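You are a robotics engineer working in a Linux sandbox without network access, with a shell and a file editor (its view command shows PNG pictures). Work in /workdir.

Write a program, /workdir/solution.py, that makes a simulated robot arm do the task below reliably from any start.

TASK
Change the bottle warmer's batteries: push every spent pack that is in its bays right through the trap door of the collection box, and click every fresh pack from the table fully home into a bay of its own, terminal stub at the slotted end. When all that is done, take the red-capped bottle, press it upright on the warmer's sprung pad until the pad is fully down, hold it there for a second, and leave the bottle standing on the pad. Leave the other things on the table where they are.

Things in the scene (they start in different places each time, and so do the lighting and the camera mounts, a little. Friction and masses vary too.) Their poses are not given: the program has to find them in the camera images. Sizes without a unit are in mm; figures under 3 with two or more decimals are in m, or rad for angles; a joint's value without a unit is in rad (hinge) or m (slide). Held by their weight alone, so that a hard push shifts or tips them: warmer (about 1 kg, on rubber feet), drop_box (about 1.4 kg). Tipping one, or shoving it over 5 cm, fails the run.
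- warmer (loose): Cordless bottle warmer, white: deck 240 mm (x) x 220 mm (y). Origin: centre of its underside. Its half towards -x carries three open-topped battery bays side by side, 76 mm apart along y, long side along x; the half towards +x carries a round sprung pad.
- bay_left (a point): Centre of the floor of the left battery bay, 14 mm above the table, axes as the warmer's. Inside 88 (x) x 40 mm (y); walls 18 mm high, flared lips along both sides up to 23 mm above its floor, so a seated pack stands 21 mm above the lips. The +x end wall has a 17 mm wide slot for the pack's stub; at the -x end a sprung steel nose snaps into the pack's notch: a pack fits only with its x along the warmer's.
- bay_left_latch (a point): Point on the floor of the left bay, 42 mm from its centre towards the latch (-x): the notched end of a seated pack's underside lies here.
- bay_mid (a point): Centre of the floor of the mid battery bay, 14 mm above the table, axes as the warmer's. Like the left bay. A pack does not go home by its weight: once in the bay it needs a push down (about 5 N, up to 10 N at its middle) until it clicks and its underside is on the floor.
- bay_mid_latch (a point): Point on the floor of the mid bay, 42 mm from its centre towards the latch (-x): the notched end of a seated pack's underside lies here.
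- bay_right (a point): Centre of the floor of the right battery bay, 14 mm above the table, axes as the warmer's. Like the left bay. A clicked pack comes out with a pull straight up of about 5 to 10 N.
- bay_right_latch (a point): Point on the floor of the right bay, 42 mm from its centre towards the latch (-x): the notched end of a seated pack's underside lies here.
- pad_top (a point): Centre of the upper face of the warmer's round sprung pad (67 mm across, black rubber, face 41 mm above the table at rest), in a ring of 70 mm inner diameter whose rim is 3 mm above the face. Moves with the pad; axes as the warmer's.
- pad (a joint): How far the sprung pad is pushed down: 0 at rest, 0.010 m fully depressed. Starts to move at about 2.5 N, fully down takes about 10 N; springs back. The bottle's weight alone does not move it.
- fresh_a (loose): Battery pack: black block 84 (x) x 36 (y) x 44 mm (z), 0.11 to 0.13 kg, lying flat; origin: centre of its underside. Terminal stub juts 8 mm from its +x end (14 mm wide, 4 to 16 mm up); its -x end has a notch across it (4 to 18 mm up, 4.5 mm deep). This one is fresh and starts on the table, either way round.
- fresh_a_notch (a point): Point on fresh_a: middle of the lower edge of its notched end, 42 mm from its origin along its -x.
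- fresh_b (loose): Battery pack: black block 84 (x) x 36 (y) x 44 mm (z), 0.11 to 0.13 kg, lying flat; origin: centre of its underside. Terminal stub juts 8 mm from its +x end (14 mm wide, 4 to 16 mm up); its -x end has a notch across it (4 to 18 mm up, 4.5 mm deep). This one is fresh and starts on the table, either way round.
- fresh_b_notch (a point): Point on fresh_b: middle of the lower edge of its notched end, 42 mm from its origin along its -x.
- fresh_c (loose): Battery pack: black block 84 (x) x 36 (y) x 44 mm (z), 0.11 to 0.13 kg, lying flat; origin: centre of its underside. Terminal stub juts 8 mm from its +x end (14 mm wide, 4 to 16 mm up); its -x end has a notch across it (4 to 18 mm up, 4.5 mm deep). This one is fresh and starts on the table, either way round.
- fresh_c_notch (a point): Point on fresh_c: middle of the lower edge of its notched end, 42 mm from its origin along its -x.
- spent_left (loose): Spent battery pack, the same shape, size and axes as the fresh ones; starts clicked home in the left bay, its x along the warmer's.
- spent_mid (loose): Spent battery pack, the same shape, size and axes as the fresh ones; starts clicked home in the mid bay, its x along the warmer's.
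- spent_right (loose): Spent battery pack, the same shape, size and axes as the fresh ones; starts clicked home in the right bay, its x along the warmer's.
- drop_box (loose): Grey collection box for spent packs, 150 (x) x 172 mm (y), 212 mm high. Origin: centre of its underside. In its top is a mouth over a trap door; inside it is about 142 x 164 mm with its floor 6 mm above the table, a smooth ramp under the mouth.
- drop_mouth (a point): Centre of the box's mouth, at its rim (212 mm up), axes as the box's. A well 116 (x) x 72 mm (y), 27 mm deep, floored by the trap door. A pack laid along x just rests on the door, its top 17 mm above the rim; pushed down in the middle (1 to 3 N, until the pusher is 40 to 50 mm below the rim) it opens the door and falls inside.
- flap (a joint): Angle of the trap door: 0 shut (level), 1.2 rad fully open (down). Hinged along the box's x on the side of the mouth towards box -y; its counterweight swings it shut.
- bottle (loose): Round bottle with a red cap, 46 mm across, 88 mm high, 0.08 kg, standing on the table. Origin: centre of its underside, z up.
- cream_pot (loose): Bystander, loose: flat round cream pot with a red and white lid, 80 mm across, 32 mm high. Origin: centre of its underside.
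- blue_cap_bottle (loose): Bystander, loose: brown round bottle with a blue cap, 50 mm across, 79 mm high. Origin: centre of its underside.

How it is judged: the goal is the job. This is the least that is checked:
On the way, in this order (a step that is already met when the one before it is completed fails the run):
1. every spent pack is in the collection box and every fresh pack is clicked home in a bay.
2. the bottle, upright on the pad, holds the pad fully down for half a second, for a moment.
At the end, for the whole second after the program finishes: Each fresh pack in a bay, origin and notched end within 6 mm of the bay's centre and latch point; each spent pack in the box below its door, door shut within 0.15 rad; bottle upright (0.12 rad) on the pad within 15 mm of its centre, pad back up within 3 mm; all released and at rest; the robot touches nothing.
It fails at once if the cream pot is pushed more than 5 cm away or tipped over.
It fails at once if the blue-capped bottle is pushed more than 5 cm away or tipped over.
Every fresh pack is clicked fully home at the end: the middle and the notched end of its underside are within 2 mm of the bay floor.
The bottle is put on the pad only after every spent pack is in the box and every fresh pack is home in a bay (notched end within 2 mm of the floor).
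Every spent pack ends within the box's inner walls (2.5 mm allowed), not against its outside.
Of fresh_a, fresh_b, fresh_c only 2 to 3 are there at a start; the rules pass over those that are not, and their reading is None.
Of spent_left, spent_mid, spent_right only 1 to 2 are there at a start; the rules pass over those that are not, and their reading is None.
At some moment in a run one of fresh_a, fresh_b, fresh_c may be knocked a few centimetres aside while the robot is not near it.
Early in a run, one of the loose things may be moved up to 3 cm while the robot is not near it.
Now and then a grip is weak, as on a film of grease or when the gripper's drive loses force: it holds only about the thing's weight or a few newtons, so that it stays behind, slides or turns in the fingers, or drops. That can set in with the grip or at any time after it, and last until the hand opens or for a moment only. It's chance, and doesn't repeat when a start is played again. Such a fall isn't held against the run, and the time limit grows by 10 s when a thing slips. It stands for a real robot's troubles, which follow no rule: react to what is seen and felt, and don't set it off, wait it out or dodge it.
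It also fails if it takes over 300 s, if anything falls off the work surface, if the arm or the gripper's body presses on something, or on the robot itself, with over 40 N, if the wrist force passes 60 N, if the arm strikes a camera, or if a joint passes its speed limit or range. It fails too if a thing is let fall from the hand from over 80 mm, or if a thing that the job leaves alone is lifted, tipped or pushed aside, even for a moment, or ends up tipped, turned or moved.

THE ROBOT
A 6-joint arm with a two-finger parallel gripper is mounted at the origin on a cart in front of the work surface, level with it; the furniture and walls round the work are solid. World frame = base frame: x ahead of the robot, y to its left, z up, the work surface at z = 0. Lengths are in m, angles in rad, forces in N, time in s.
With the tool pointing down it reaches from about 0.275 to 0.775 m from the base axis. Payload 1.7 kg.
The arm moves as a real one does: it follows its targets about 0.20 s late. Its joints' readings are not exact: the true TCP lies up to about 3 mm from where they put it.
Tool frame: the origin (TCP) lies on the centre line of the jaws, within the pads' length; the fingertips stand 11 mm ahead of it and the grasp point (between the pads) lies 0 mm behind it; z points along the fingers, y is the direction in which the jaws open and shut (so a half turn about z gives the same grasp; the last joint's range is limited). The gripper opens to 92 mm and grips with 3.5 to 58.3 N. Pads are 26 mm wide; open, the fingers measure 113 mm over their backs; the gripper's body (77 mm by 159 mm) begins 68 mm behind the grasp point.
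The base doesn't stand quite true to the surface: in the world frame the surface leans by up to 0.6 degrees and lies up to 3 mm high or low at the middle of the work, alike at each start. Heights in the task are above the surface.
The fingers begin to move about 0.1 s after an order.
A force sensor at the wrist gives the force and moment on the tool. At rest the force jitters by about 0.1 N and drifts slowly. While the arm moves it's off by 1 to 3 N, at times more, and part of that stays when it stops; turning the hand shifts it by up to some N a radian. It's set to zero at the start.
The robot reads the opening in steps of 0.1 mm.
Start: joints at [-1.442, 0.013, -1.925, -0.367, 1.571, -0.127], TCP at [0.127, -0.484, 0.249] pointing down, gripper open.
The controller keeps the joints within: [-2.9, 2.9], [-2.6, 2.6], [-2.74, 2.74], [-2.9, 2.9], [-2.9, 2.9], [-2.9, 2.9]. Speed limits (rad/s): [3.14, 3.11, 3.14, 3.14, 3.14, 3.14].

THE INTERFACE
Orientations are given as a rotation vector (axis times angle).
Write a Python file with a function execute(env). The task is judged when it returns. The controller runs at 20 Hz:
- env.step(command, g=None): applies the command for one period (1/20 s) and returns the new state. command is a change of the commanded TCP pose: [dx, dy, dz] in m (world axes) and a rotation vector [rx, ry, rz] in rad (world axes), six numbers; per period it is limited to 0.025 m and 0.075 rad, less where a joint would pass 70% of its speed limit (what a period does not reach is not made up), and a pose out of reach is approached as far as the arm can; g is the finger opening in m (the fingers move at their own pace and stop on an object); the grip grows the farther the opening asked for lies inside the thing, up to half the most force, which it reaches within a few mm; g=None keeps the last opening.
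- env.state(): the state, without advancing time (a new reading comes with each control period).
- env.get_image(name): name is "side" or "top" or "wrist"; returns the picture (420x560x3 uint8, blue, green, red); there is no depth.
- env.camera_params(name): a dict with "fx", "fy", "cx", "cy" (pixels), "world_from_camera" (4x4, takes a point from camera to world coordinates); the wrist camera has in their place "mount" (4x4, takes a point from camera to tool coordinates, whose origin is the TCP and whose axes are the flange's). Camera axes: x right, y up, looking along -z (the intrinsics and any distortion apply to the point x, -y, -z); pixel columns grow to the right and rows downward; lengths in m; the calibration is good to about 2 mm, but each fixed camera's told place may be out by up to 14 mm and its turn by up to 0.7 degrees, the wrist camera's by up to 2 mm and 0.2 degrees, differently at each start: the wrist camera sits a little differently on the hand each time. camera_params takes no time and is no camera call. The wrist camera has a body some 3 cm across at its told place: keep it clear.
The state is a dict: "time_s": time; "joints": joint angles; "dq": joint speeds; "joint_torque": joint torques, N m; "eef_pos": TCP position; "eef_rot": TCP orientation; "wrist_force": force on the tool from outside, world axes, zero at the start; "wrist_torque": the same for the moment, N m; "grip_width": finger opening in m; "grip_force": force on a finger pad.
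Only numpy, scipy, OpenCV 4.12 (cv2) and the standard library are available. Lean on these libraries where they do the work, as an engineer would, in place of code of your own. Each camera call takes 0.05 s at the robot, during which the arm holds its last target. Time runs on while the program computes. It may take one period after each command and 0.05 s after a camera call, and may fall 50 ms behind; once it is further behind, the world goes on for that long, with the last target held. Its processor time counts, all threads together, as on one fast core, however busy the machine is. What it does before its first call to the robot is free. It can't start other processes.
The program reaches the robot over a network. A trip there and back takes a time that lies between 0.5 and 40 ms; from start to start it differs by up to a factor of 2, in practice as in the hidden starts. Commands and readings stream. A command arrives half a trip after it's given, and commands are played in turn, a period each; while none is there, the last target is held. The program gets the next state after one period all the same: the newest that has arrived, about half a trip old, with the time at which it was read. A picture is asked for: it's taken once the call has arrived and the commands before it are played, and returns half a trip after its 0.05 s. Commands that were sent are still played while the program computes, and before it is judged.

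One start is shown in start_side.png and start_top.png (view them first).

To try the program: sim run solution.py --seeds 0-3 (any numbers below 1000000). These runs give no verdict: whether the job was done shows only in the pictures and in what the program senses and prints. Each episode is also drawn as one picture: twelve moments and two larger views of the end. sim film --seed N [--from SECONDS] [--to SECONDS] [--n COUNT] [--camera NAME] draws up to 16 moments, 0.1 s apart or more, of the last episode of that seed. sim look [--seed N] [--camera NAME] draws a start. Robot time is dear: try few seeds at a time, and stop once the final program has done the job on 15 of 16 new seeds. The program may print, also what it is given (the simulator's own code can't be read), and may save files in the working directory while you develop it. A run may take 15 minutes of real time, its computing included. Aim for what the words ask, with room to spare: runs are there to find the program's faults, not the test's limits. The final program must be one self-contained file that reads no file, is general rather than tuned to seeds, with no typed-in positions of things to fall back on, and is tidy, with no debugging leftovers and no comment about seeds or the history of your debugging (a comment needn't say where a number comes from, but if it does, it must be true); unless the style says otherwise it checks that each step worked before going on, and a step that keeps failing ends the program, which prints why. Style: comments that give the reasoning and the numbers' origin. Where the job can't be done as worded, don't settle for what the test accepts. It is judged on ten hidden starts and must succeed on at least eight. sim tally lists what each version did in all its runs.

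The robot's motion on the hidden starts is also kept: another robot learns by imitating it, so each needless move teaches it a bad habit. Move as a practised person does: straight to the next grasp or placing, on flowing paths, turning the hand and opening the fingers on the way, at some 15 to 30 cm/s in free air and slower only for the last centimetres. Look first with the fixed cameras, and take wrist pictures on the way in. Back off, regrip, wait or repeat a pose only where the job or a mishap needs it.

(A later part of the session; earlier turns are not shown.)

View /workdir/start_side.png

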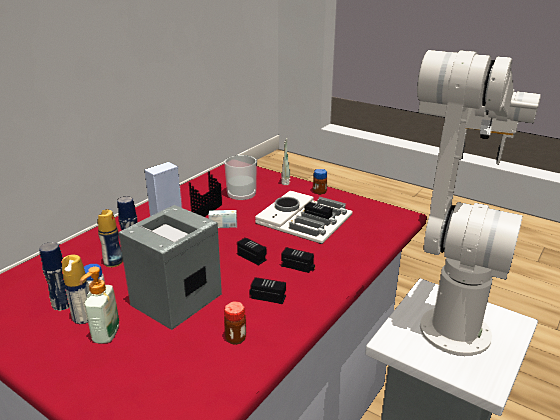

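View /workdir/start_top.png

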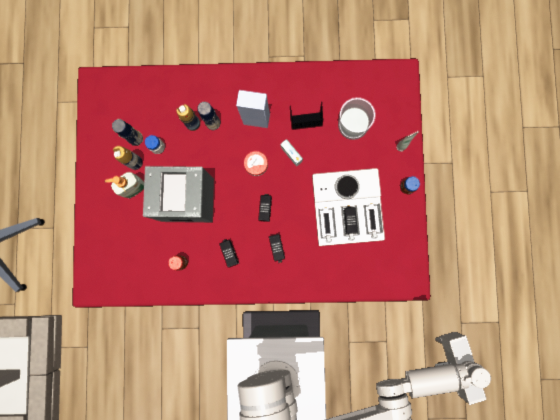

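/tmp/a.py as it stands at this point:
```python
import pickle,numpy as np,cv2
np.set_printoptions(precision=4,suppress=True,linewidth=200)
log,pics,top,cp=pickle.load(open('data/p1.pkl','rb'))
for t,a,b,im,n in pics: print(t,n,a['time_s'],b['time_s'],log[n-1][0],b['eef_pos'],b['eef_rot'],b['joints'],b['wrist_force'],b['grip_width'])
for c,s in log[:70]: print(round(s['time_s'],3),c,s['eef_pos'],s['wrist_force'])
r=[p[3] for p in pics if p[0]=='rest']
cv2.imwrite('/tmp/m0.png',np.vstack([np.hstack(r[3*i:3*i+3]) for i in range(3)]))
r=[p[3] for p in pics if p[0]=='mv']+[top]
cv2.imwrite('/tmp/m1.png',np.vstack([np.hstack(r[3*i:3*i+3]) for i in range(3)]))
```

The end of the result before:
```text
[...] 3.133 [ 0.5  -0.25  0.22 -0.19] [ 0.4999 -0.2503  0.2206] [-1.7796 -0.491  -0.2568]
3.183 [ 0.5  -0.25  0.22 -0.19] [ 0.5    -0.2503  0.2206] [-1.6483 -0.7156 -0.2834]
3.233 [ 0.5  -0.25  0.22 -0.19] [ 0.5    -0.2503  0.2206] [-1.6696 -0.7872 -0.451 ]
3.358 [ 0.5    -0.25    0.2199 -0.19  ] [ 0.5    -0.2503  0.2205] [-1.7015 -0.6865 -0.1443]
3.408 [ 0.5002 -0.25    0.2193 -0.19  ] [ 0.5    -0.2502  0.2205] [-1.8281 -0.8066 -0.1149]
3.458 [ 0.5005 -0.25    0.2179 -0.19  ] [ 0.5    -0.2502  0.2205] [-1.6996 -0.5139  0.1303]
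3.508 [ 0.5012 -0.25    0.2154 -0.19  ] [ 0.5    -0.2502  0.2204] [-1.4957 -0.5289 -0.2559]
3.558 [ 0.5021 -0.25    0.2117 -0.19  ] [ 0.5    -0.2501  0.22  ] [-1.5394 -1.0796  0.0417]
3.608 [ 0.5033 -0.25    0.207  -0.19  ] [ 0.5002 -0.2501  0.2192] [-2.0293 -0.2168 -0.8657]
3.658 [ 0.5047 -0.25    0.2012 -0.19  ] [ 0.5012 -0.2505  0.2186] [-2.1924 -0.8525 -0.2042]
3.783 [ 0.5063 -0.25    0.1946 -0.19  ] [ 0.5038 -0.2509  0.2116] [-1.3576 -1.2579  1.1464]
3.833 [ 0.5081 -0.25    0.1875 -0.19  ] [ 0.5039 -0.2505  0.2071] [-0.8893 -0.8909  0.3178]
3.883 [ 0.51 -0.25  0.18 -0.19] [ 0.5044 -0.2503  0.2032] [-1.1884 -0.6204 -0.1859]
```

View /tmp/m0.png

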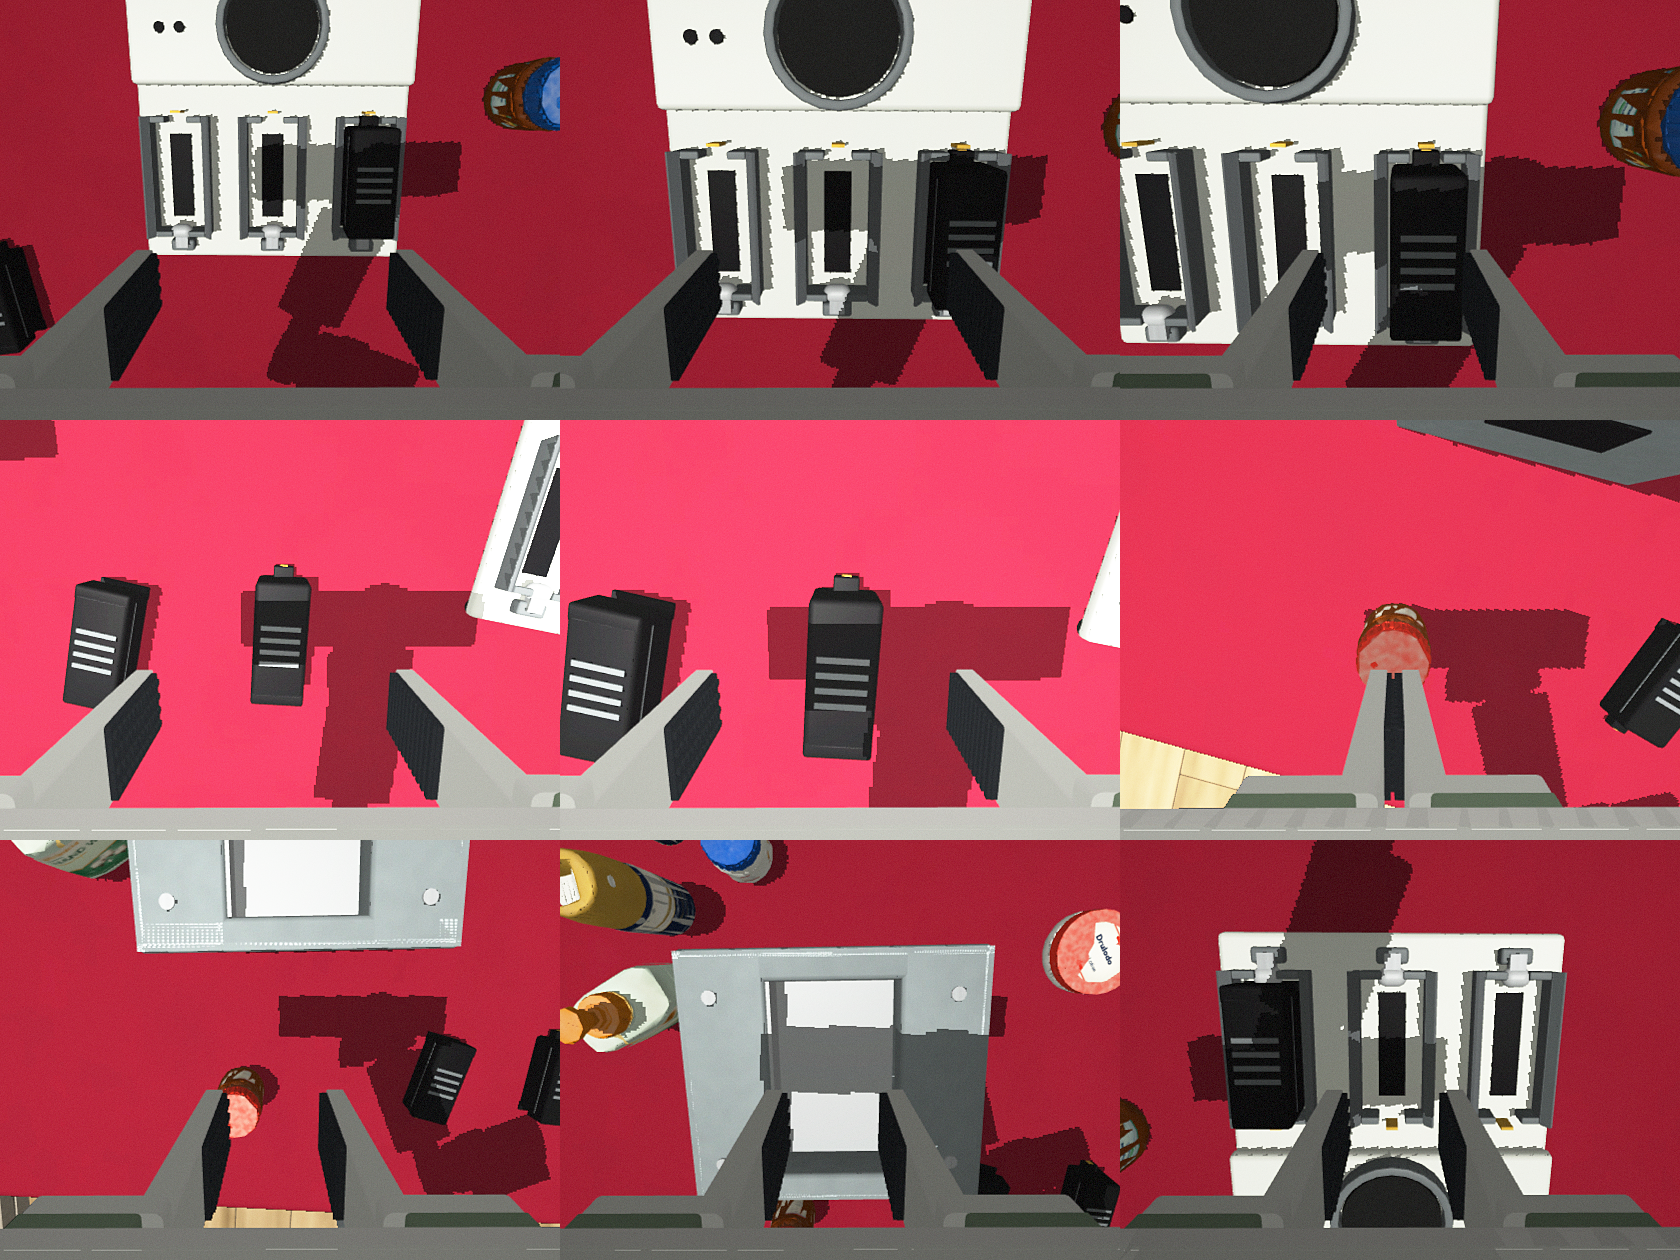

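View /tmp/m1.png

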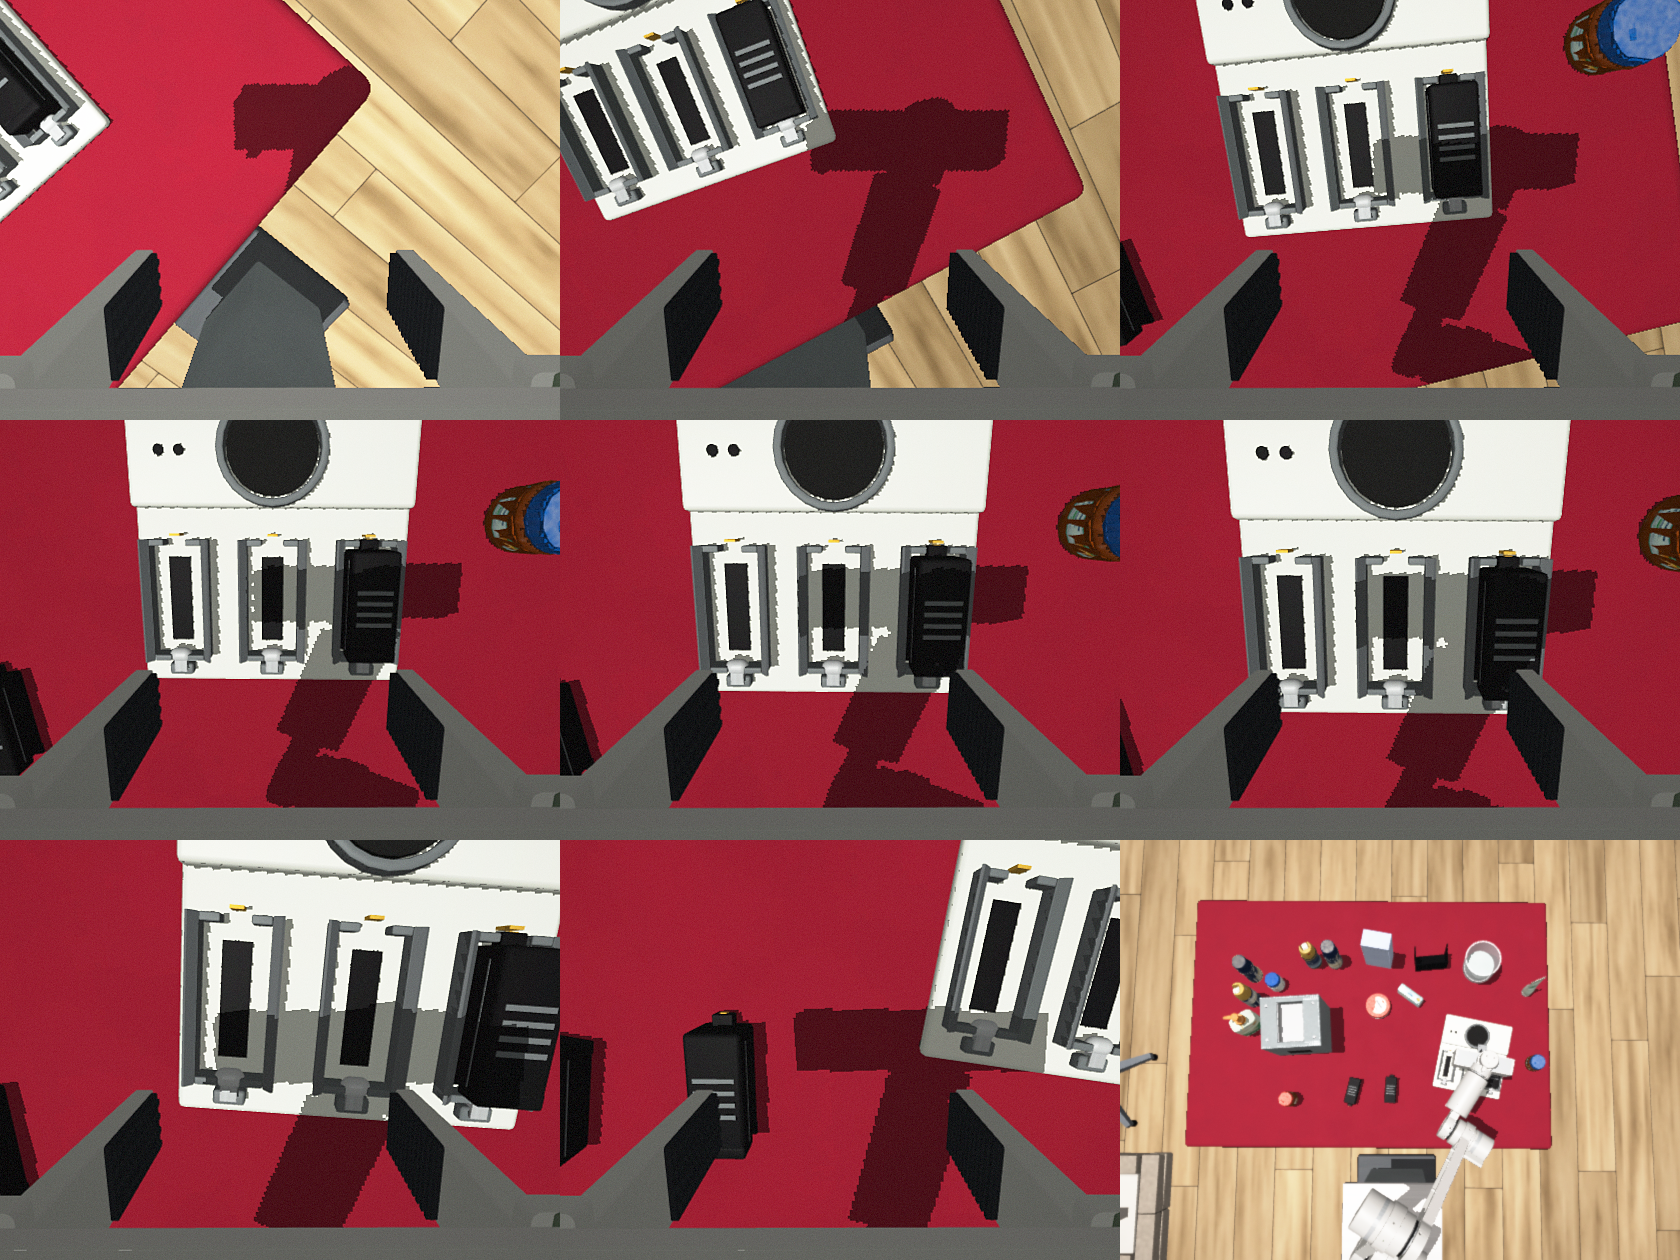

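```bash
cd /workdir; cat > /tmp/u.py <<'E'
import pickle,numpy as np,cv2
from scipy.spatial.transform import Rotation as Ro
np.set_printoptions(precision=4,suppress=True,linewidth=200)
def Pm(s,cp):
    T=np.eye(4);T[:3,:3]=Ro.from_rotvec(s['eef_rot']).as_matrix();T[:3,3]=s['eef_pos']
    W=T@cp['mount'];K=np.array([[cp['fx'],0,cp['cx']],[0,cp['fy'],cp['cy']],[0,0,1]])
    return K@np.diag([1,-1,-1])@np.linalg.inv(W)[:3]
def rect(im,P,c,yaw,z,hw,hh,res):
    # out: up=+x, left=+y
    ex=np.array([np.cos(yaw),np.sin(yaw),0]);ey=np.array([-np.sin(yaw),np.cos(yaw),0]);o=np.array([c[0],c[1],z])+ex*hh+ey*hw
    M=P@np.c_[np.r_[-ey*res,0],np.r_[-ex*res,0],np.r_[o,1]]
    out=cv2.warpPerspective(im,M,(int(2*hw/res),int(2*hh/res)),flags=cv2.INTER_CUBIC|cv2.WARP_INVERSE_MAP)
    return out
E
cat > /tmp/a.py <<'E'
import sys;sys.path.insert(0,'/tmp')
from u import *
log,pics,top,cp=pickle.load(open('data/p1.pkl','rb'))
r=[p for p in pics if p[0]=='rest']
o=[rect(r[i][3],Pm(r[i][2],cp),(.565,-.255),-.19,.014,.14,.14,.00035) for i in (0,1,2,8)]
cv2.imwrite('/tmp/m0.png',np.vstack([np.hstack(o[:2]),np.hstack(o[2:])]))
g=lambda im:(255*(im/255.)**.6).astype('u1')
cv2.imwrite('/tmp/m1.png',np.hstack([cv2.resize(g(r[4][3][130:380,0:350]),None,fx=3,fy=3,interpolation=cv2.INTER_CUBIC),cv2.resize(g(r[2][3][120:370,130:400]),None,fx=3,fy=3,interpolation=cv2.INTER_CUBIC)]))
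E
python3 /tmp/a.py
```

View /tmp/m0.png

View /tmp/m1.png

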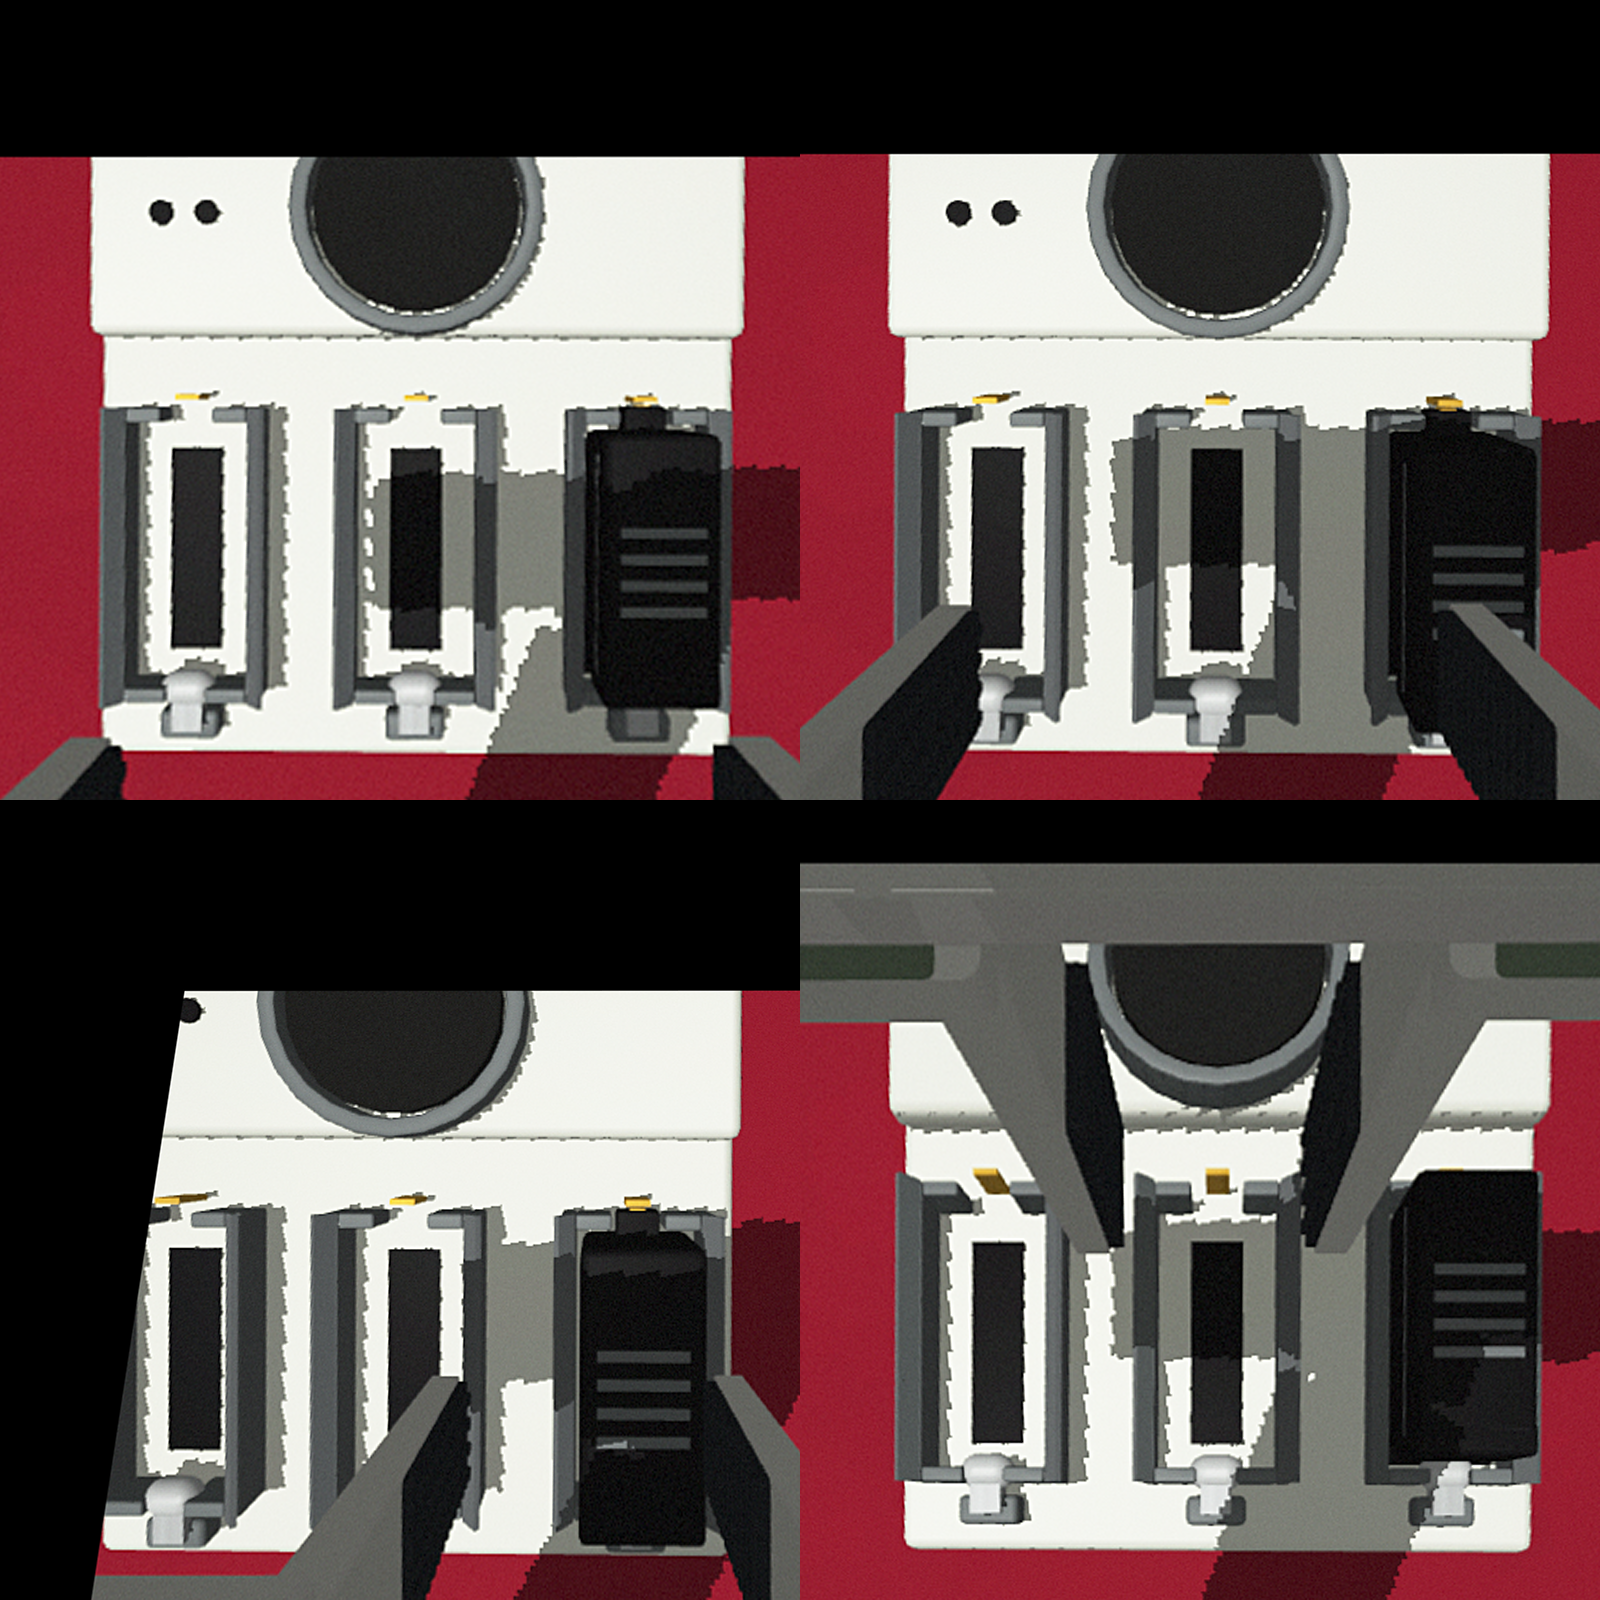

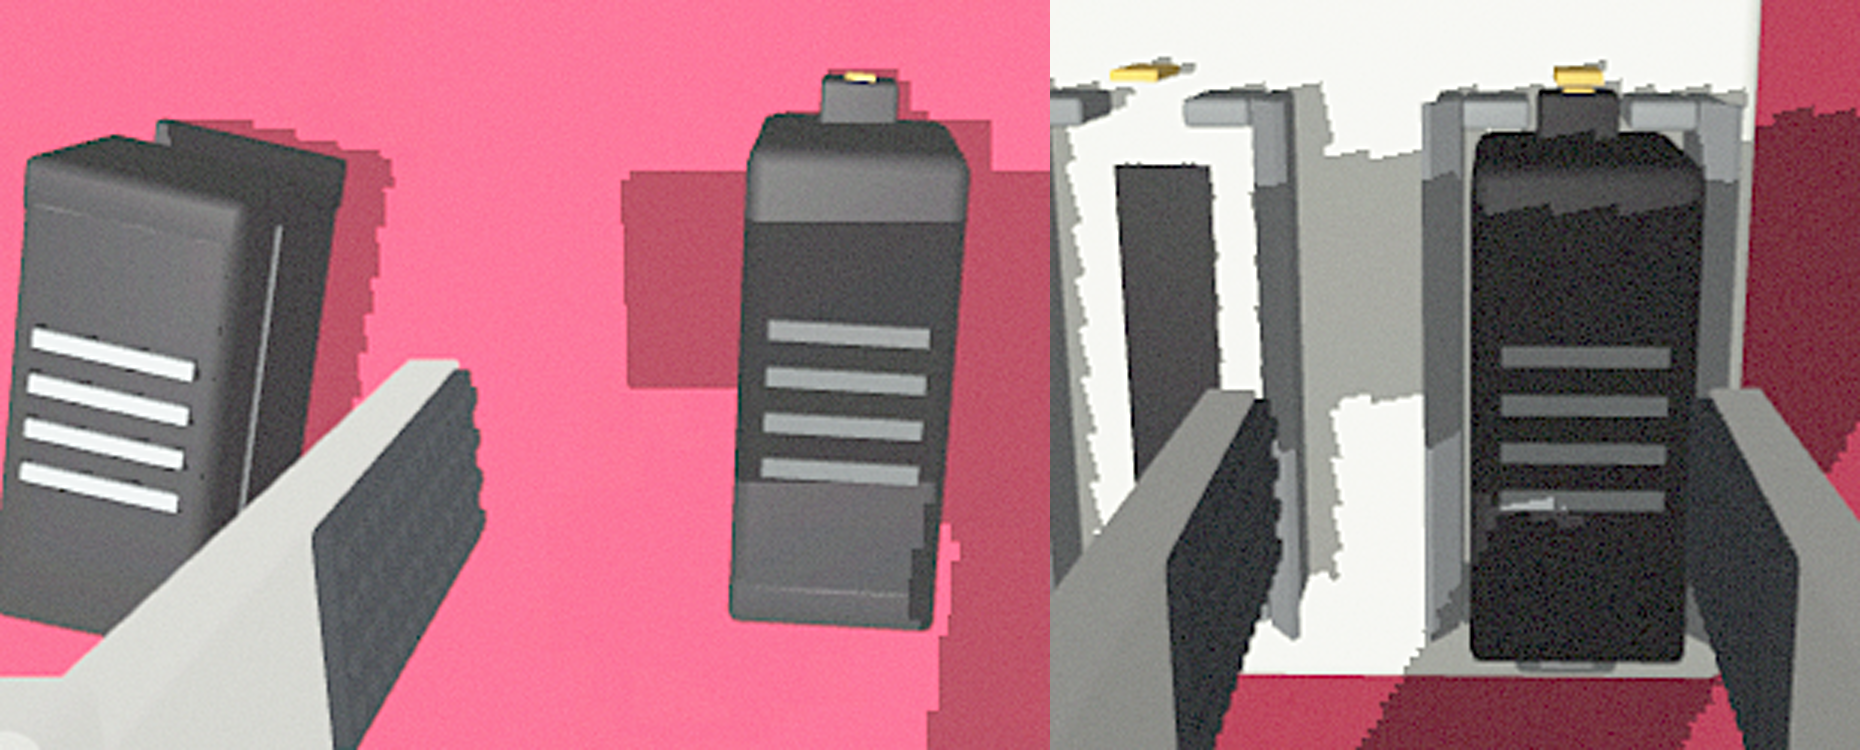

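```bash
mkdir -p /workdir/dev; cd /workdir/dev; cp /tmp/u.py .; cat > vis.py <<'E'
import cv2
import numpy as np
from scipy.spatial.transform import Rotation

BRIGHT, GREY = 0, 1

def pose(x=0.0, y=0.0, z=0.0, yaw=0.0):
    T = np.eye(4)
    T[:2, :2] = [[np.cos(yaw), -np.sin(yaw)], [np.sin(yaw), np.cos(yaw)]]
    T[:3, 3] = x, y, z
    return T
def apply(T, points):
    return np.asarray(points) @ T[:3, :3].T + T[:3, 3]
def yaw_of(T): return np.arctan2(T[1,0],T[0,0])
def edges(corners, channel, step, closed=True):
    corners = np.asarray(corners, float)
    rows = []
    for a, b in zip(corners, np.roll(corners, -1, 0)[:None if closed else -1]):
        length = np.linalg.norm(b - a)
        n = max(1, int(round(length / step)))
        t = (np.arange(n)[:, None] + 0.5) / n
        rows.append(np.hstack([a + t * (b - a), np.tile([*((b - a) / length), channel], (n, 1))]))
    return np.vstack(rows)
def rectangle(x, y, z, length, width):
    return np.array([[x + i * length / 2, y + j * width / 2, z] for i, j in ((1, 1), (-1, 1), (-1, -1), (1, -1))])
def circle(x, y, z, radius, n=32):
    a = np.arange(n) * 2 * np.pi / n
    return np.c_[x + radius * np.cos(a), y + radius * np.sin(a), np.full(n, z)]

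class View:
    def __init__(self, image, params, world_from_camera):
        self.image=image
        K = np.array([[params['fx'], 0, params['cx']], [0, params['fy'], params['cy']], [0, 0, 1]])
        self.P = K @ np.diag([1, -1, -1]) @ np.linalg.inv(world_from_camera)[:3]
        self.eye = world_from_camera[:3, 3]
        b, g, r = cv2.split(image.astype(np.float32))
        self.planes = [g, 1 - (r - g) / (r + g + 12)]
        self.clear = np.ones(g.shape, np.uint8)
        self.clear[388:]=0
    def project(self, points):
        h = np.asarray(points) @ self.P[:, :3].T + self.P[:, 3]
        return h[..., :2] / h[..., 2:]
    def _trace(self, model, T):
        points = apply(T, model[:, :3])
        uv = self.project(points)
        along = self.project(points + 1e-3 * model[:, 3:6] @ T[:3, :3].T) - uv
        along /= np.linalg.norm(along, axis=1, keepdims=True)
        return points, uv, np.c_[along[:, 1], -along[:, 0]]
    def fit(self, model, T, free, reaches=(6,3,2), dbg=False):
        T=T.copy()
        for reach in reaches:
            points, uv, normal = self._trace(model, T)
            s = np.arange(-reach - 1.5, reach + 1.6, 0.5)
            grid = (uv[:, None] + s[None, :, None] * normal[:, None]).astype(np.float32)
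            seen = cv2.remap(self.clear, grid, None, cv2.INTER_NEAREST).all(1)
            bright, grey = (cv2.remap(p, grid, None, cv2.INTER_LINEAR) for p in self.planes)
            isg = model[:, 6:7] == GREY
            prof = np.where(isg, grey, bright)
            rise = prof[:, 4:] - prof[:, :-4]
            contrast = np.where(isg, rise, rise / (prof[:, 4:] + prof[:, :-4] + 12))
            sc=s[2:-2]
            best = np.argmax(np.minimum(contrast,0.5) * (1 - 0.3 * np.abs(sc) / reach), 1)
            rows=np.arange(len(best))
            slope = np.maximum(np.diff(prof, axis=1), 0) * (np.abs((s[1:] - .25)[None] - sc[best][:, None]) < 1.6)
            offset = (slope**2 @ (s[1:] - .25)) / ((slope**2).sum(1) + 1e-9)
            found = seen & (contrast[rows, best] > 0.12)
            centre = T[:3,3]
            moves = [np.broadcast_to(np.eye(3)[k], points.shape) if k < 3 else np.cross(np.eye(3)[k-3], points - centre)/0.05 for k in free]
            J = np.stack([((self.project(points + 1e-4 * m) - uv) * normal).sum(1) / 1e-4 for m in moves], 1)
            x=np.zeros(len(free))
            for scale in (reach, reach/2, reach/3, reach/4):
                w = found / (1 + ((offset - J @ x) / scale) ** 2)**2
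                x = np.linalg.solve(J.T @ (w[:, None] * J) + 1e4*np.eye(len(free)), J.T @ (w * offset))
            d=np.zeros(6); d[list(free)]=x
            T[:3,3]+=d[:3]; T[:3,:3]=Rotation.from_rotvec(d[3:]/0.05).as_matrix()@T[:3,:3]
        res=offset-J@x
        good=found&(np.abs(res)<1)
        if dbg: return T,good,seen,res,uv
        return T,good.sum(),seen.sum()
E
cat > c1.py <<'E'
from u import *
from vis import *
log,pics,top,cp=pickle.load(open('../data/p1.pkl','rb'))
def T_(s):
    T=np.eye(4);T[:3,:3]=Ro.from_rotvec(s['eef_rot']).as_matrix();T[:3,3]=s['eef_pos'];return T
strip=lambda y:edges(rectangle(-.05,y,.014,.070,.018)[::-1],BRIGHT,.004)
M=np.vstack([strip(0),strip(.076)])
W0=pose(.5615,-.2655,0,-.19)
def show(v,uv,good,seen):
    im=cv2.resize(v.image,None,fx=2,fy=2)
    for p,g,s in zip(uv,good,seen): cv2.circle(im,tuple((p*2+.5).round().astype(int)),1,(0,255,0) if g else (255,0,255),-1)
    return im
ims=[]
for i,(t,a,b,im,n) in enumerate(pics):
    if t!='rest' or i not in (3,7,8,16):continue
    v=View(im,cp,T_(b)@cp['mount'])
    T,good,seen,res,uv=v.fit(M,W0,(0,1,5),(10,6,3))
    T,good,seen,res,uv=v.fit(M,T,(0,1,2,5),(3,2,2),True)  if 1 else 0
E
sed -i 's/T,good,seen,res,uv=v.fit(M,W0,(0,1,5),(10,6,3))/T,_,_=v.fit(M,W0,(0,1,5),(10,6,3))/' c1.py
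cat >> c1.py <<'E'
    print(i,T[:3,3],yaw_of(T),good.sum(),seen.sum(),res[good].std(),res[good].mean())
    if i==7:Wr=T
    ims.append(show(v,uv,good,seen))
    def part(name,m,free):
        U,g,s,r,_=v.fit(m,T,free,(5,3,2,2),True);D=np.linalg.inv(T)@U
        print('    ',name,D[:3,3]*1e3,g.sum(),s.sum(),'mean res px %.2f'%r[g].mean(), 'sd %.2f'%r[g].std())
    part('ring',edges(circle(.065,0,.044,.0405)[::-1],BRIGHT,.01),(0,1))
    part('ringin',edges(circle(.065,0,.044,.035)[::-1],BRIGHT,.01),(0,1))
    part('pad',edges(circle(.065,0,.041,.0335)[::-1],BRIGHT,.01),(0,1))
    part('back',edges([(-.12,.1,.012),(-.12,-.1,.012)],GREY,.005,False),(0,))
    part('sides',np.vstack([edges([(.11,.11,.026),(.03,.11,.026)],GREY,.005,False),edges([(.03,-.11,.026),(.11,-.11,.026)],GREY,.005,False)]),(1,2))
    st=np.vstack([edges(rectangle(-.05+x,-.076,.058,.003,.026),BRIGHT,.003) for x in (-.012,-.004,.004,.012)])
    part('stripes',st,(0,1));part('stripes',st,(0,1,2))
cv2.imwrite('/tmp/m0.png',np.vstack([np.hstack(ims[:2]),np.hstack(ims[2:])]))
for i,(t,a,b,im,n) in enumerate(pics):
    if t!='mv' or i in(0,10):continue
    for f in (0,.33,.66,1):
        A,B=T_(a),T_(b);A[:3,3]+=f*(B[:3,3]-A[:3,3]);A[:3,:3]=A[:3,:3]@Ro.from_rotvec(f*Ro.from_matrix(A[:3,:3].T@B[:3,:3]).as_rotvec()).as_matrix()
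        v=View(im,cp,A@cp['mount']);T,g,s=v.fit(M,Wr,(0,1,2,5),(14,8,4,2,2))
        print(i,round(b['time_s']-a['time_s'],3),f,(T[:3,3]-Wr[:3,3])*1e3,g,s)
E
python3 c1.py
```

```text
3 [ 0.5623 -0.2602  0.0023] -0.19389014002857463 88 88 0.17545729254398904 -0.05130826239173847
     ring [-2.4753 -0.409   0.    ] 19 20 mean res px 0.23 sd 0.45
     ringin [0.2429 0.0816 0.    ] 14 20 mean res px 0.13 sd 0.41
     pad [-1.2451  0.03    0.    ] 18 20 mean res px -0.17 sd 0.29
     back [-1.6142 -0.317   0.    ] 40 40 mean res px 0.03 sd 0.33
     sides [ 0.0458 -0.2334 -0.1929] 22 22 mean res px 0.00 sd 0.16
     stripes [-0.5235 -0.0852  0.    ] 80 80 mean res px -0.15 sd 0.13
     stripes [-0.0239  0.5941  2.9469] 80 80 mean res px -0.12 sd 0.12
7 [ 0.5623 -0.2605  0.0024] -0.19644222849547038 85 88 0.20978874168877262 -0.010747901478779211
     ring [-1.6442  0.1579  0.    ] 19 20 mean res px 0.18 sd 0.31
     ringin [0.6724 0.2593 0.    ] 13 20 mean res px 0.12 sd 0.26
     pad [-0.8134  0.3316  0.    ] 22 22 mean res px -0.13 sd 0.28
     back [-1.4133 -0.2813  0.    ] 36 40 mean res px -0.01 sd 0.27
     sides [ 0.0249 -0.1249 -0.448 ] 22 22 mean res px 0.00 sd 0.12
     stripes [-0.3898 -0.234   0.    ] 65 80 mean res px -0.21 sd 0.28
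     stripes [0.6159 0.877  3.2934] 65 80 mean res px -0.16 sd 0.29
8 [ 0.5623 -0.2602  0.0022] -0.19467003975508557 77 88 0.24623632751138622 0.11506042829443085
     ring [-2.2804 -2.0135  0.    ] 11 18 mean res px 0.17 sd 0.50
     ringin [-1.3185  0.3146  0.    ] 17 18 mean res px 0.13 sd 0.42
     pad [-1.4638 -0.6797  0.    ] 16 18 mean res px 0.13 sd 0.53
     back [-1.8865 -0.372   0.    ] 27 40 mean res px -0.01 sd 0.44
     sides [ 0.0599 -0.3037  0.07  ] 8 8 mean res px -0.02 sd 0.15
     stripes [-0.7861 -0.123   0.    ] 80 80 mean res px -0.38 sd 0.21
     stripes [0.1031 0.0757 2.4084] 80 80 mean res px -0.30 sd 0.21
16 [ 0.5636 -0.2606  0.0018] -0.19172778187425363 88 88 0.23366851741063693 -0.025480655610940383
     ring [4.6014 0.1482 0.    ] 7 16 mean res px 0.12 sd 0.32
     ringin [-1.3525  0.1241  0.    ] 14 16 mean res px 0.02 sd 0.34
     pad [-1.4087 -0.2265  0.    ] 15 18 mean res px 0.10 sd 0.51
     back [-2.4962 -0.4845  0.    ] 40 40 mean res px 0.06 sd 0.40
     sides [ 0.1531 -0.7886  0.2559] 10 20 mean res px 0.00 sd 0.13
     stripes [-0.0509 -0.455   0.    ] 78 80 mean res px -0.29 sd 0.20
     stripes [-0.854   0.6998  3.0781] 80 80 mean res px -0.25 sd 0.16
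1 0.075 0 [-4.7223 -6.2974 -0.3624] 88 88
1 0.075 0.33 [ 0.3383  0.95   -0.8542] 88 88
1 0.075 0.66 [ 5.3447  8.1811 -1.3585] 88 88
1 0.075 1 [-6.1146  2.062  -1.9029] 63 88
2 0.083 0 [-3.4234 -2.7118 -0.0675] 88 88
2 0.083 0.33 [ 0.1948  0.4754 -0.3894] 88 88
2 0.083 0.66 [ 3.7966  3.659  -0.7138] 88 88
2 0.083 1 [ 7.499  6.94  -1.045] 88 88
4 0.075 0 [-0.8985  0.4218  1.0258] 88 88
4 0.075 0.33 [-0.087   0.1449  0.0134] 88 88
4 0.075 0.66 [ 0.7219 -0.1389 -0.9915] 88 88
4 0.075 1 [ 1.5491 -0.4324 -2.0361] 88 88
5 0.075 0 [-0.9507  0.3388  2.0117] 88 88
5 0.075 0.33 [-0.0524  0.1876 -0.3916] 88 88
5 0.075 0.66 [ 0.8563  0.0365 -2.7883] 88 88
5 0.075 1 [ 1.7869 -0.1205 -5.2634] 88 88
6 0.075 0 [-0.9207  0.2659  2.1501] 88 88
6 0.075 0.33 [-0.048   0.1261 -0.1885] 88 88
6 0.075 0.66 [ 0.8244 -0.0102 -2.5326] 88 88
6 0.075 1 [ 1.7213 -0.1524 -4.9503] 88 88
9 0.083 0 [ 0.9261 -8.067  -1.0806] 88 88
9 0.083 0.33 [0.2536 0.8455 0.7419] 88 88
9 0.083 0.66 [-0.4339  9.7526  2.5415] 88 88
9 0.083 1 [5.9213 0.5129 3.1613] 41 88
```

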